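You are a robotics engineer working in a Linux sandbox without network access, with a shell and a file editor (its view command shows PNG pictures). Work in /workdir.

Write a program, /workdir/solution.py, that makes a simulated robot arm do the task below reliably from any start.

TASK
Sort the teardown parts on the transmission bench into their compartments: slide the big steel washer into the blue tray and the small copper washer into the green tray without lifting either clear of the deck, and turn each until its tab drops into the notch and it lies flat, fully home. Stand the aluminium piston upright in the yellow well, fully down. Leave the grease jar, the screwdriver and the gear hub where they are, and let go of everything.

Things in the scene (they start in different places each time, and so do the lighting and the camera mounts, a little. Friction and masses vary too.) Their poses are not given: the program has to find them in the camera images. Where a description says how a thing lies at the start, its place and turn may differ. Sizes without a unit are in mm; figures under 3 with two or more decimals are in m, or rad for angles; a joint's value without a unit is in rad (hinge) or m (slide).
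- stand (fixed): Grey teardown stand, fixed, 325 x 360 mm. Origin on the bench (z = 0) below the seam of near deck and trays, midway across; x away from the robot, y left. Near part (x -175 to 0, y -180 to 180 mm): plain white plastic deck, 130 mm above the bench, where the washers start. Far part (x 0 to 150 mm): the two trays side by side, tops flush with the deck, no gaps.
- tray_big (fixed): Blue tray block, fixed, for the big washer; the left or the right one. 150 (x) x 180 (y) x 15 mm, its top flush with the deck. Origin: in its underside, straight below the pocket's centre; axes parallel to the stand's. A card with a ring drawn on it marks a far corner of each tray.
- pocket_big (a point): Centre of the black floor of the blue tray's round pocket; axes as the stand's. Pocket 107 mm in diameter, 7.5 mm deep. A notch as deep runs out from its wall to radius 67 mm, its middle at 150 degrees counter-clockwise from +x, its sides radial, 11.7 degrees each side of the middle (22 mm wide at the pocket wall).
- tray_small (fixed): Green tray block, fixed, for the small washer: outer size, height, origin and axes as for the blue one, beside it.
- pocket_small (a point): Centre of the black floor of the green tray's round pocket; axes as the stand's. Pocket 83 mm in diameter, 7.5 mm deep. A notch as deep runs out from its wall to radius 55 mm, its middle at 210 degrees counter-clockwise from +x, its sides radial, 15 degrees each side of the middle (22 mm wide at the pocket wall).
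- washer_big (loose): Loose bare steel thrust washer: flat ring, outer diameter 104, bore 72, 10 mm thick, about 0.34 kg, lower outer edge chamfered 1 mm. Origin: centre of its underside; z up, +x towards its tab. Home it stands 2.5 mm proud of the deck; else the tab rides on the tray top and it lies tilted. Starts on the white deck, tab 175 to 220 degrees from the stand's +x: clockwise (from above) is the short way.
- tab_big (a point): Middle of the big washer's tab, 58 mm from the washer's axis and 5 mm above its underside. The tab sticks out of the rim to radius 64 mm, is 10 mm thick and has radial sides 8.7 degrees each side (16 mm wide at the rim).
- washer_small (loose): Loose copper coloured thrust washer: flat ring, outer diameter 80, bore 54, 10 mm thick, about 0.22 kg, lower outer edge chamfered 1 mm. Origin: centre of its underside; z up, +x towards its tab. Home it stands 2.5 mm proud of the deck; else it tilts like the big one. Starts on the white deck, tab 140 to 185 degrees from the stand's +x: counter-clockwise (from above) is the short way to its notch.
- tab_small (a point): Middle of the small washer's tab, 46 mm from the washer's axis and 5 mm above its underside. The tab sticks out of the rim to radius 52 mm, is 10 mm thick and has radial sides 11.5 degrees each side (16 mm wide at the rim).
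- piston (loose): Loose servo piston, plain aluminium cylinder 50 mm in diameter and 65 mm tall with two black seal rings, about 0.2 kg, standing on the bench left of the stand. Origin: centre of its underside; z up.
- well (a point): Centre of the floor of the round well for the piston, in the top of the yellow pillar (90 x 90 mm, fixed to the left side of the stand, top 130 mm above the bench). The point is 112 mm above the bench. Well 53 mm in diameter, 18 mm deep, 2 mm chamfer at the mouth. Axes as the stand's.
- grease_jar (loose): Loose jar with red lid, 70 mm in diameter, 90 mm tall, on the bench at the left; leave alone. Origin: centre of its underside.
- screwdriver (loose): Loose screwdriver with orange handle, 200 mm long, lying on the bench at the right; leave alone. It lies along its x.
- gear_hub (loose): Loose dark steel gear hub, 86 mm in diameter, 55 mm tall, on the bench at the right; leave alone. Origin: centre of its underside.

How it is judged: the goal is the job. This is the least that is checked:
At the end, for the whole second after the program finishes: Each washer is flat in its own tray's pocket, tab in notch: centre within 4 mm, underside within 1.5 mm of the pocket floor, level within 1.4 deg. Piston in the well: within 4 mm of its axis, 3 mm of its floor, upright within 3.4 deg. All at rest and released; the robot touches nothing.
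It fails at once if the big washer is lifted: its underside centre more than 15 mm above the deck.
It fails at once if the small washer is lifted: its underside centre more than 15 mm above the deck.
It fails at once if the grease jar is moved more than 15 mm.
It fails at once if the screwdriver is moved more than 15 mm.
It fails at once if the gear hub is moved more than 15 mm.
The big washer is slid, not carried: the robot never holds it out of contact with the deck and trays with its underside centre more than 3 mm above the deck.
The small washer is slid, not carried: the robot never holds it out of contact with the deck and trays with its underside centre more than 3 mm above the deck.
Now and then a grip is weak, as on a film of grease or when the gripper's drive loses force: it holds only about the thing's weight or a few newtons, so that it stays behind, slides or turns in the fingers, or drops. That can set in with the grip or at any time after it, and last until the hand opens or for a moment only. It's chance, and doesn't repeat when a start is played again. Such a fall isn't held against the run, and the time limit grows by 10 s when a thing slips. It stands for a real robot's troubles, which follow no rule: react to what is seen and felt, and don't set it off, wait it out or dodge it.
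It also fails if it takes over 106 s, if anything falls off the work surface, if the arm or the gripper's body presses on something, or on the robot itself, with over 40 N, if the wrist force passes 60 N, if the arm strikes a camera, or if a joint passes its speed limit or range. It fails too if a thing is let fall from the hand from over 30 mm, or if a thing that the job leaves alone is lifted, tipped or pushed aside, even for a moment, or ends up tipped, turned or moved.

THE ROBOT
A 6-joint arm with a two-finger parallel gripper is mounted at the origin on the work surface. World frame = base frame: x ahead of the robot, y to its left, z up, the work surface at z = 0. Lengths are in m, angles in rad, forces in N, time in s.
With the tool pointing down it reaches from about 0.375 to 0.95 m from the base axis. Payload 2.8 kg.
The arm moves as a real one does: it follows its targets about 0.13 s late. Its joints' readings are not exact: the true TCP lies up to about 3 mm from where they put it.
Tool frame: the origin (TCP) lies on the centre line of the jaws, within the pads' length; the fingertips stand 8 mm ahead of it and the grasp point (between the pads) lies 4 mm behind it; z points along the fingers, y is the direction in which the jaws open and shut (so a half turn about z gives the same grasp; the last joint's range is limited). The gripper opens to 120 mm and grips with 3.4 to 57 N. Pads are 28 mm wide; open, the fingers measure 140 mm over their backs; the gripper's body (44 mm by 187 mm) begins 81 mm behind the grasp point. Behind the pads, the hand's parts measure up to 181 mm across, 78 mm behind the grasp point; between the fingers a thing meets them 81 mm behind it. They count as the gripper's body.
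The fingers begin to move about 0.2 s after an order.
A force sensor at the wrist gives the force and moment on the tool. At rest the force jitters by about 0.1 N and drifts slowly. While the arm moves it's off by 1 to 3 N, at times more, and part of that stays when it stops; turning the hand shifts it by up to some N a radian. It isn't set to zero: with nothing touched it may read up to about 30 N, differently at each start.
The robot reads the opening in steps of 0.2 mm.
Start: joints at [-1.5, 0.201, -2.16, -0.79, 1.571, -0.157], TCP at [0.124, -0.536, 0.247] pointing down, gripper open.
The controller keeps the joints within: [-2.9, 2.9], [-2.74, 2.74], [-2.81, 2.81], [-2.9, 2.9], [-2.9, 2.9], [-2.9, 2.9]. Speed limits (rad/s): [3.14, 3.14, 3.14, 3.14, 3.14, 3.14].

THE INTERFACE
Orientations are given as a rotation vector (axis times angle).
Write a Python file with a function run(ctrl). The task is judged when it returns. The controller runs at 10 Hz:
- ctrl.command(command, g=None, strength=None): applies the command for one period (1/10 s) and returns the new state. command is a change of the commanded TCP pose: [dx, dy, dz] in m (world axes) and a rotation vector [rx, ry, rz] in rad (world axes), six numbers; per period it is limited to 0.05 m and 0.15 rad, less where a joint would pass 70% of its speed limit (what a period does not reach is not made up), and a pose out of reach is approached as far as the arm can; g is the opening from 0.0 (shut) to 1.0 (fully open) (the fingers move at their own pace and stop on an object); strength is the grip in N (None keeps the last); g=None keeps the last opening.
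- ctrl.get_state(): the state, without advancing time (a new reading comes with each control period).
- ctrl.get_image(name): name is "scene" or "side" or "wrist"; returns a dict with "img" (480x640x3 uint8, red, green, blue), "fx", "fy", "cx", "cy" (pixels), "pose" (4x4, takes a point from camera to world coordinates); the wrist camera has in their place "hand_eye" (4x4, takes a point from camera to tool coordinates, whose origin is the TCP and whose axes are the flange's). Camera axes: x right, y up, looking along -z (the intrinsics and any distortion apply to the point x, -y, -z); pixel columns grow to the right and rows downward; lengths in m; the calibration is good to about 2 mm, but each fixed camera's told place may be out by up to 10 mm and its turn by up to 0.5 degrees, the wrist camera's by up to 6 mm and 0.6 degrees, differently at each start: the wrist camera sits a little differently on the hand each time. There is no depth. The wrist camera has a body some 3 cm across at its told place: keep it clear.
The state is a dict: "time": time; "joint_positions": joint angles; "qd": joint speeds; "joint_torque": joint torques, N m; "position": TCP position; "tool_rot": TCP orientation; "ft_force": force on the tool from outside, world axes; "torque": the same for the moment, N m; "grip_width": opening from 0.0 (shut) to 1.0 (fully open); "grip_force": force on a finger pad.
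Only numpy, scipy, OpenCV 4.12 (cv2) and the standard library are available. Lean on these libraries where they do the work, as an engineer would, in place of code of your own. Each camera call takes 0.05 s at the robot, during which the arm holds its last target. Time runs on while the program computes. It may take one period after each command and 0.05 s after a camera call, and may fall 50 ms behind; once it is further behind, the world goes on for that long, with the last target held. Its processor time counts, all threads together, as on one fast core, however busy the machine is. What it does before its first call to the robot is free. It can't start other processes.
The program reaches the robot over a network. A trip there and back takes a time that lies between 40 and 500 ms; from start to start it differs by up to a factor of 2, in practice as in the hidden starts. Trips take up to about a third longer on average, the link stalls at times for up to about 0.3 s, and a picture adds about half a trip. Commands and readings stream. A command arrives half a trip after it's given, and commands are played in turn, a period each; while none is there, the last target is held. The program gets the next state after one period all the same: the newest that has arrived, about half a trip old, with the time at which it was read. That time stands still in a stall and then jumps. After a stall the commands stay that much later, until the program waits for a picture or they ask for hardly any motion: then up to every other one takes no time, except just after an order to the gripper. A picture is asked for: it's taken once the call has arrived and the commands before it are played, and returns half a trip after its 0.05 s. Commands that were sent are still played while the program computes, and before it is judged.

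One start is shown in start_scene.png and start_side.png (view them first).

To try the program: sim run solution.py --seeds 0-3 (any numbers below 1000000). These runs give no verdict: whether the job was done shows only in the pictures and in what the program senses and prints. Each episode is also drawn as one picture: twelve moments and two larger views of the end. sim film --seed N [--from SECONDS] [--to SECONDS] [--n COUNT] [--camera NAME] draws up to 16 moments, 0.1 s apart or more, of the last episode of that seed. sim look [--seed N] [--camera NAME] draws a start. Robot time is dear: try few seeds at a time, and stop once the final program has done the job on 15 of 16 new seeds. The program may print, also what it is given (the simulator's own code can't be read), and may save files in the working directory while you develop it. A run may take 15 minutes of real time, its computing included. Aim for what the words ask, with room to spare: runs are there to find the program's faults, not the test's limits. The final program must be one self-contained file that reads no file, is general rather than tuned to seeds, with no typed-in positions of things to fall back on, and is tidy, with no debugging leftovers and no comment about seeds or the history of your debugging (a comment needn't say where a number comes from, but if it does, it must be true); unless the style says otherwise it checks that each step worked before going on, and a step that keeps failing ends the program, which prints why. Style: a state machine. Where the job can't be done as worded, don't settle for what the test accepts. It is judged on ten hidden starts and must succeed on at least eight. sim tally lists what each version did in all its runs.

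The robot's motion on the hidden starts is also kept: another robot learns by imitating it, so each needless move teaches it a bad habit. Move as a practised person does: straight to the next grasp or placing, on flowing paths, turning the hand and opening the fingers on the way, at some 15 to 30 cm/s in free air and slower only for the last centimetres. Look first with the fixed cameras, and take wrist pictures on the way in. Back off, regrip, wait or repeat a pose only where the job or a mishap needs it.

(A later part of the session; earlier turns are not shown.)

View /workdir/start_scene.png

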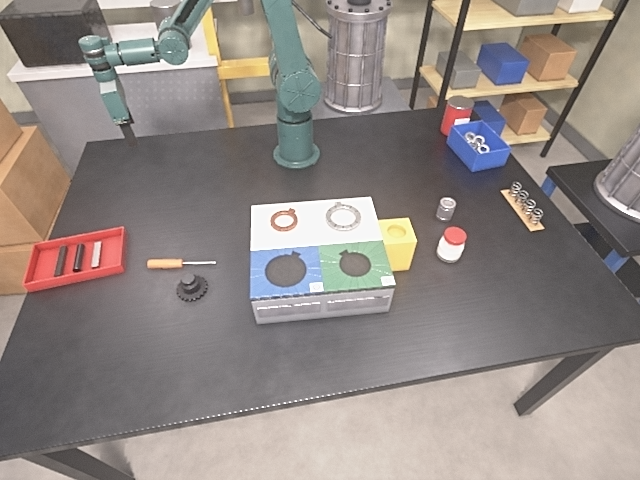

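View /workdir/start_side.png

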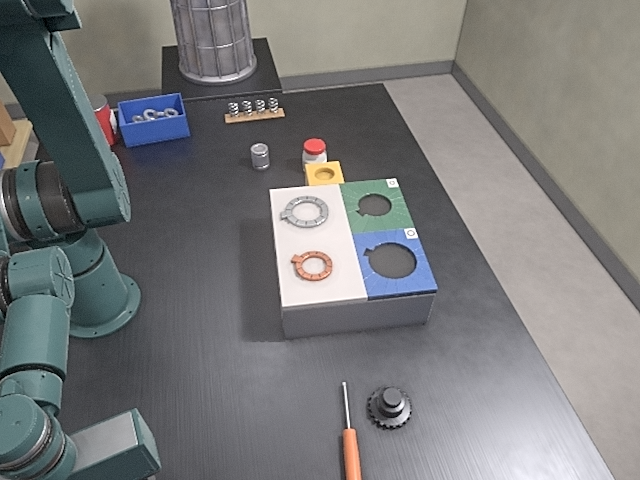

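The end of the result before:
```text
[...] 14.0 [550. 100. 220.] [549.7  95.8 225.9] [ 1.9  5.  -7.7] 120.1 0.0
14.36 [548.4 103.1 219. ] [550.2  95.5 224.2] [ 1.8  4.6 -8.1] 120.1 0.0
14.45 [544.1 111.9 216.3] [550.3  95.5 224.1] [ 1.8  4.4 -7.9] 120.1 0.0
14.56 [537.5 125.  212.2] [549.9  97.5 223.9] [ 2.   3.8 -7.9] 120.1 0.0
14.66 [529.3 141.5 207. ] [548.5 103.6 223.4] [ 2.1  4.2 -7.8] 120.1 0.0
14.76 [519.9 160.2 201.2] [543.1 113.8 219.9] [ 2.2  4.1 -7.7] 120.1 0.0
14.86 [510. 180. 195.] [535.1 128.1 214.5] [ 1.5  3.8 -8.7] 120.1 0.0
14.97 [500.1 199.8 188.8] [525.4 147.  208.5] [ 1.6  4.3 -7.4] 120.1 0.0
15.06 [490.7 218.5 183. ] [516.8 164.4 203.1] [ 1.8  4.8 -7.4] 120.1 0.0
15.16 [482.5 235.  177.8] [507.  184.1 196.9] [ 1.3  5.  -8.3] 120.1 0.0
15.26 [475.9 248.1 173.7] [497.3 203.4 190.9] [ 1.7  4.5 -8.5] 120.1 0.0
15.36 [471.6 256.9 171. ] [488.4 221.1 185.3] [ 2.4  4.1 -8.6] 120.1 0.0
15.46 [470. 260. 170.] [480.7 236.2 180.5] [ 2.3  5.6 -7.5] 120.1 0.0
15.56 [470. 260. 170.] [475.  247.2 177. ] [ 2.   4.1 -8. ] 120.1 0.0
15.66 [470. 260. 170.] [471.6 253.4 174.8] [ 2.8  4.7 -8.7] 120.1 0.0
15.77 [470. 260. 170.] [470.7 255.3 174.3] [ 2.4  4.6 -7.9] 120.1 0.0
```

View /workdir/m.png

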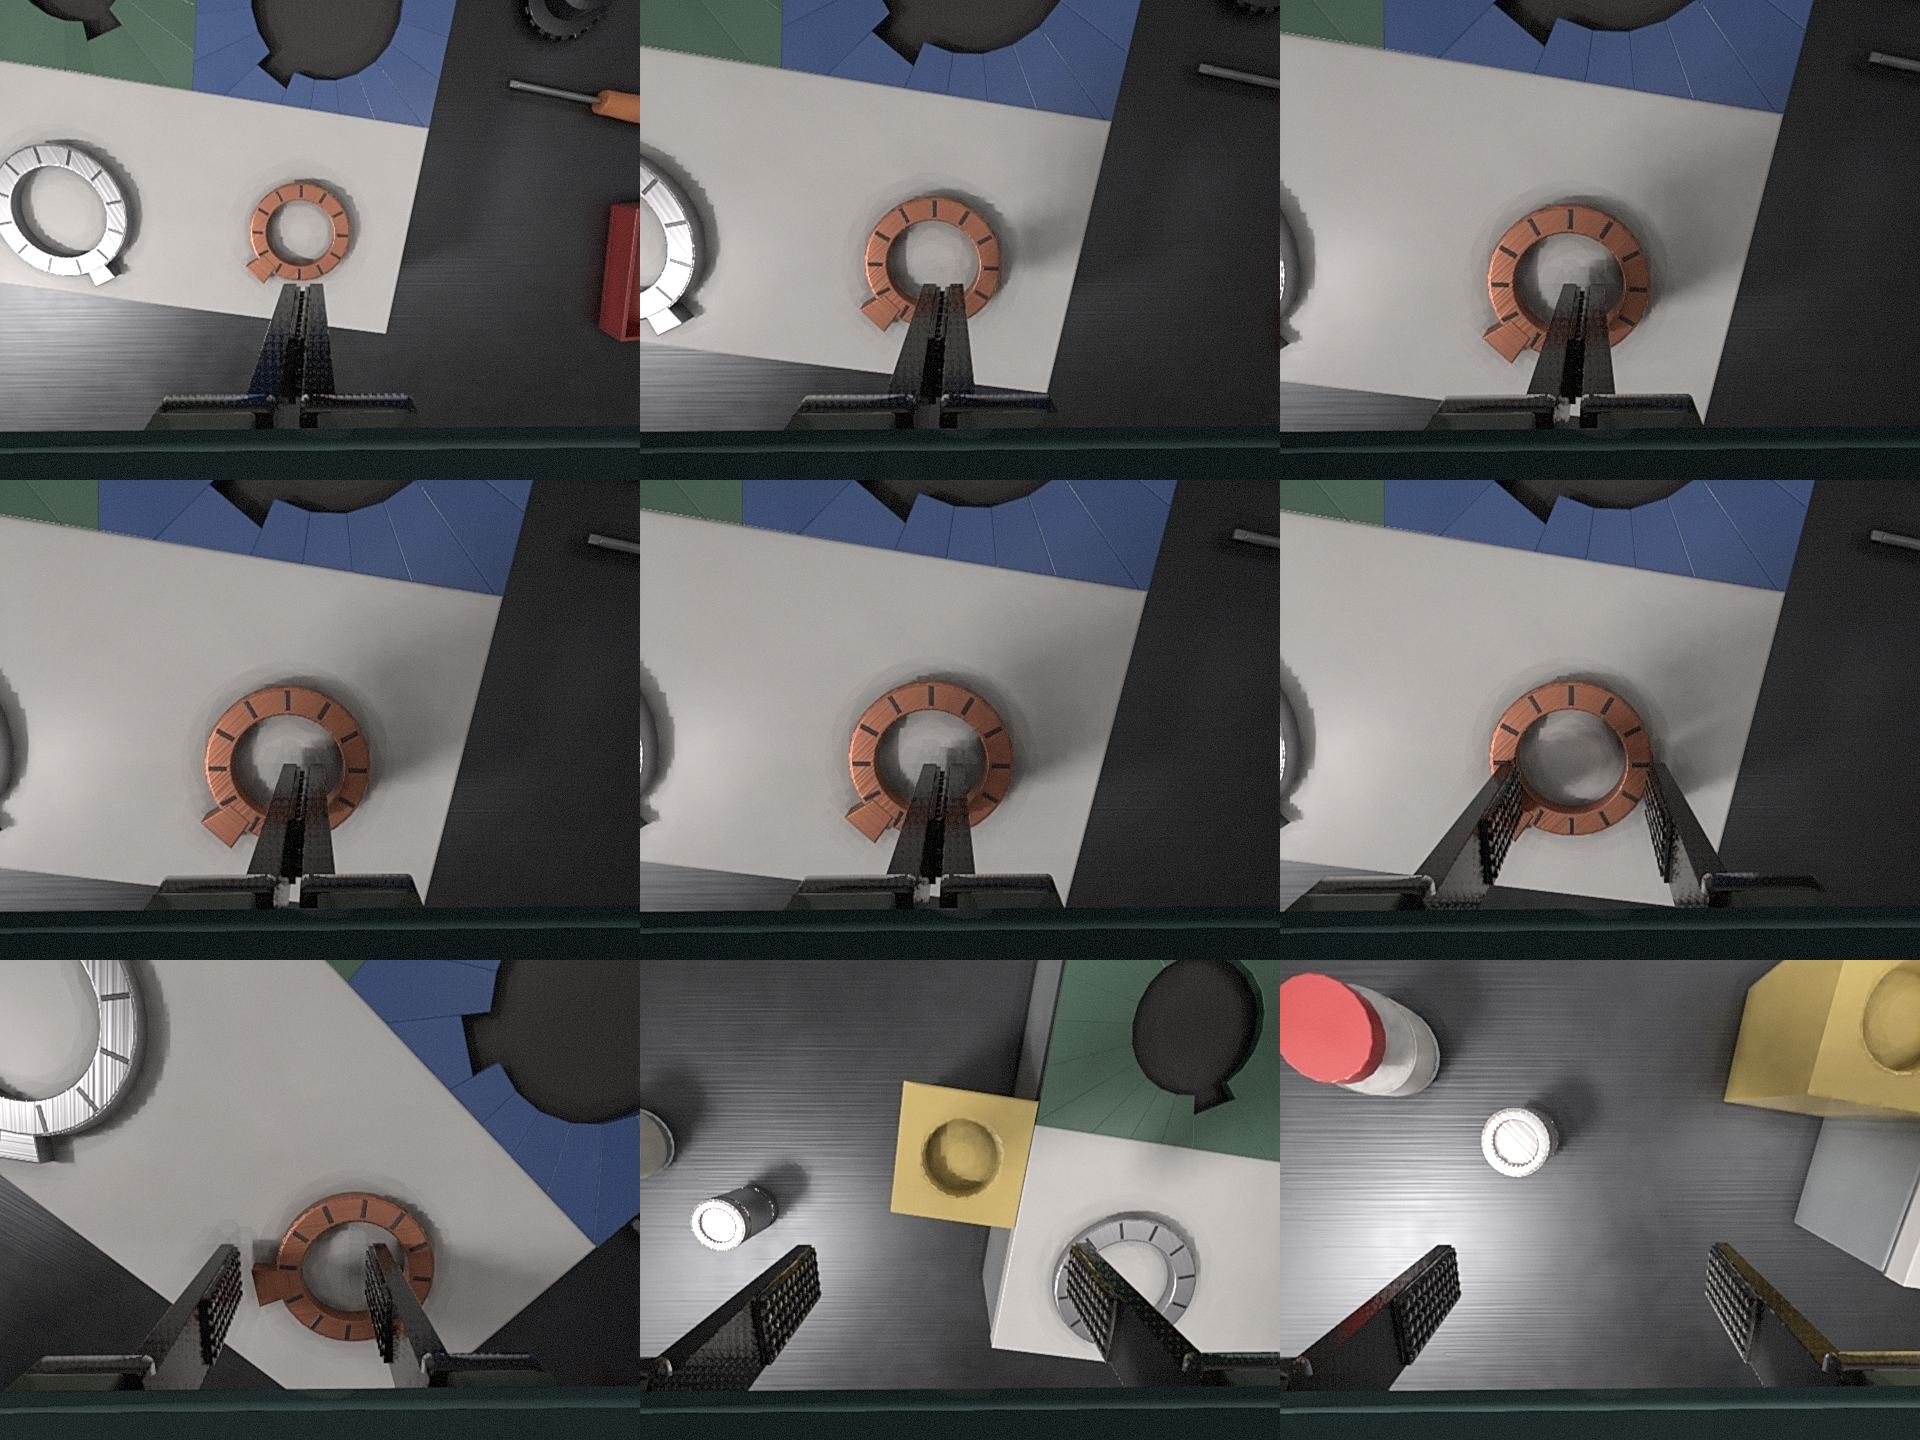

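```bash
cd /workdir; python3 -c "
import pickle,cv2,numpy as np
L,P=pickle.load(open('data/p1.pkl','rb'))
def z(im,x,y,w,h,k): return cv2.resize((255*(im[y:y+h,x:x+w,::-1]/255.)**.7).astype('u1'),None,fx=k,fy=k,interpolation=cv2.INTER_CUBIC)
a=z(P[1][1]['img'],180,180,240,250,4);b=z(P[5][1]['img'],180,180,240,250,4)
c=z(P[7][1]['img'],40,110,480,250,4)
cv2.imwrite('m.png',np.vstack([np.hstack([a,b]),c]))
O=[]
for i in range(16):
  s,d=pickle.load(open(f'data/s{i}.pkl','rb'));O.append(d['wrist']['img'][250:460,:,::-1])
cv2.imwrite('m2.png',np.vstack([np.hstack(O[i:i+3]) for i in range(0,15,3)]))
"
```

View /workdir/m.png

View /workdir/m2.png

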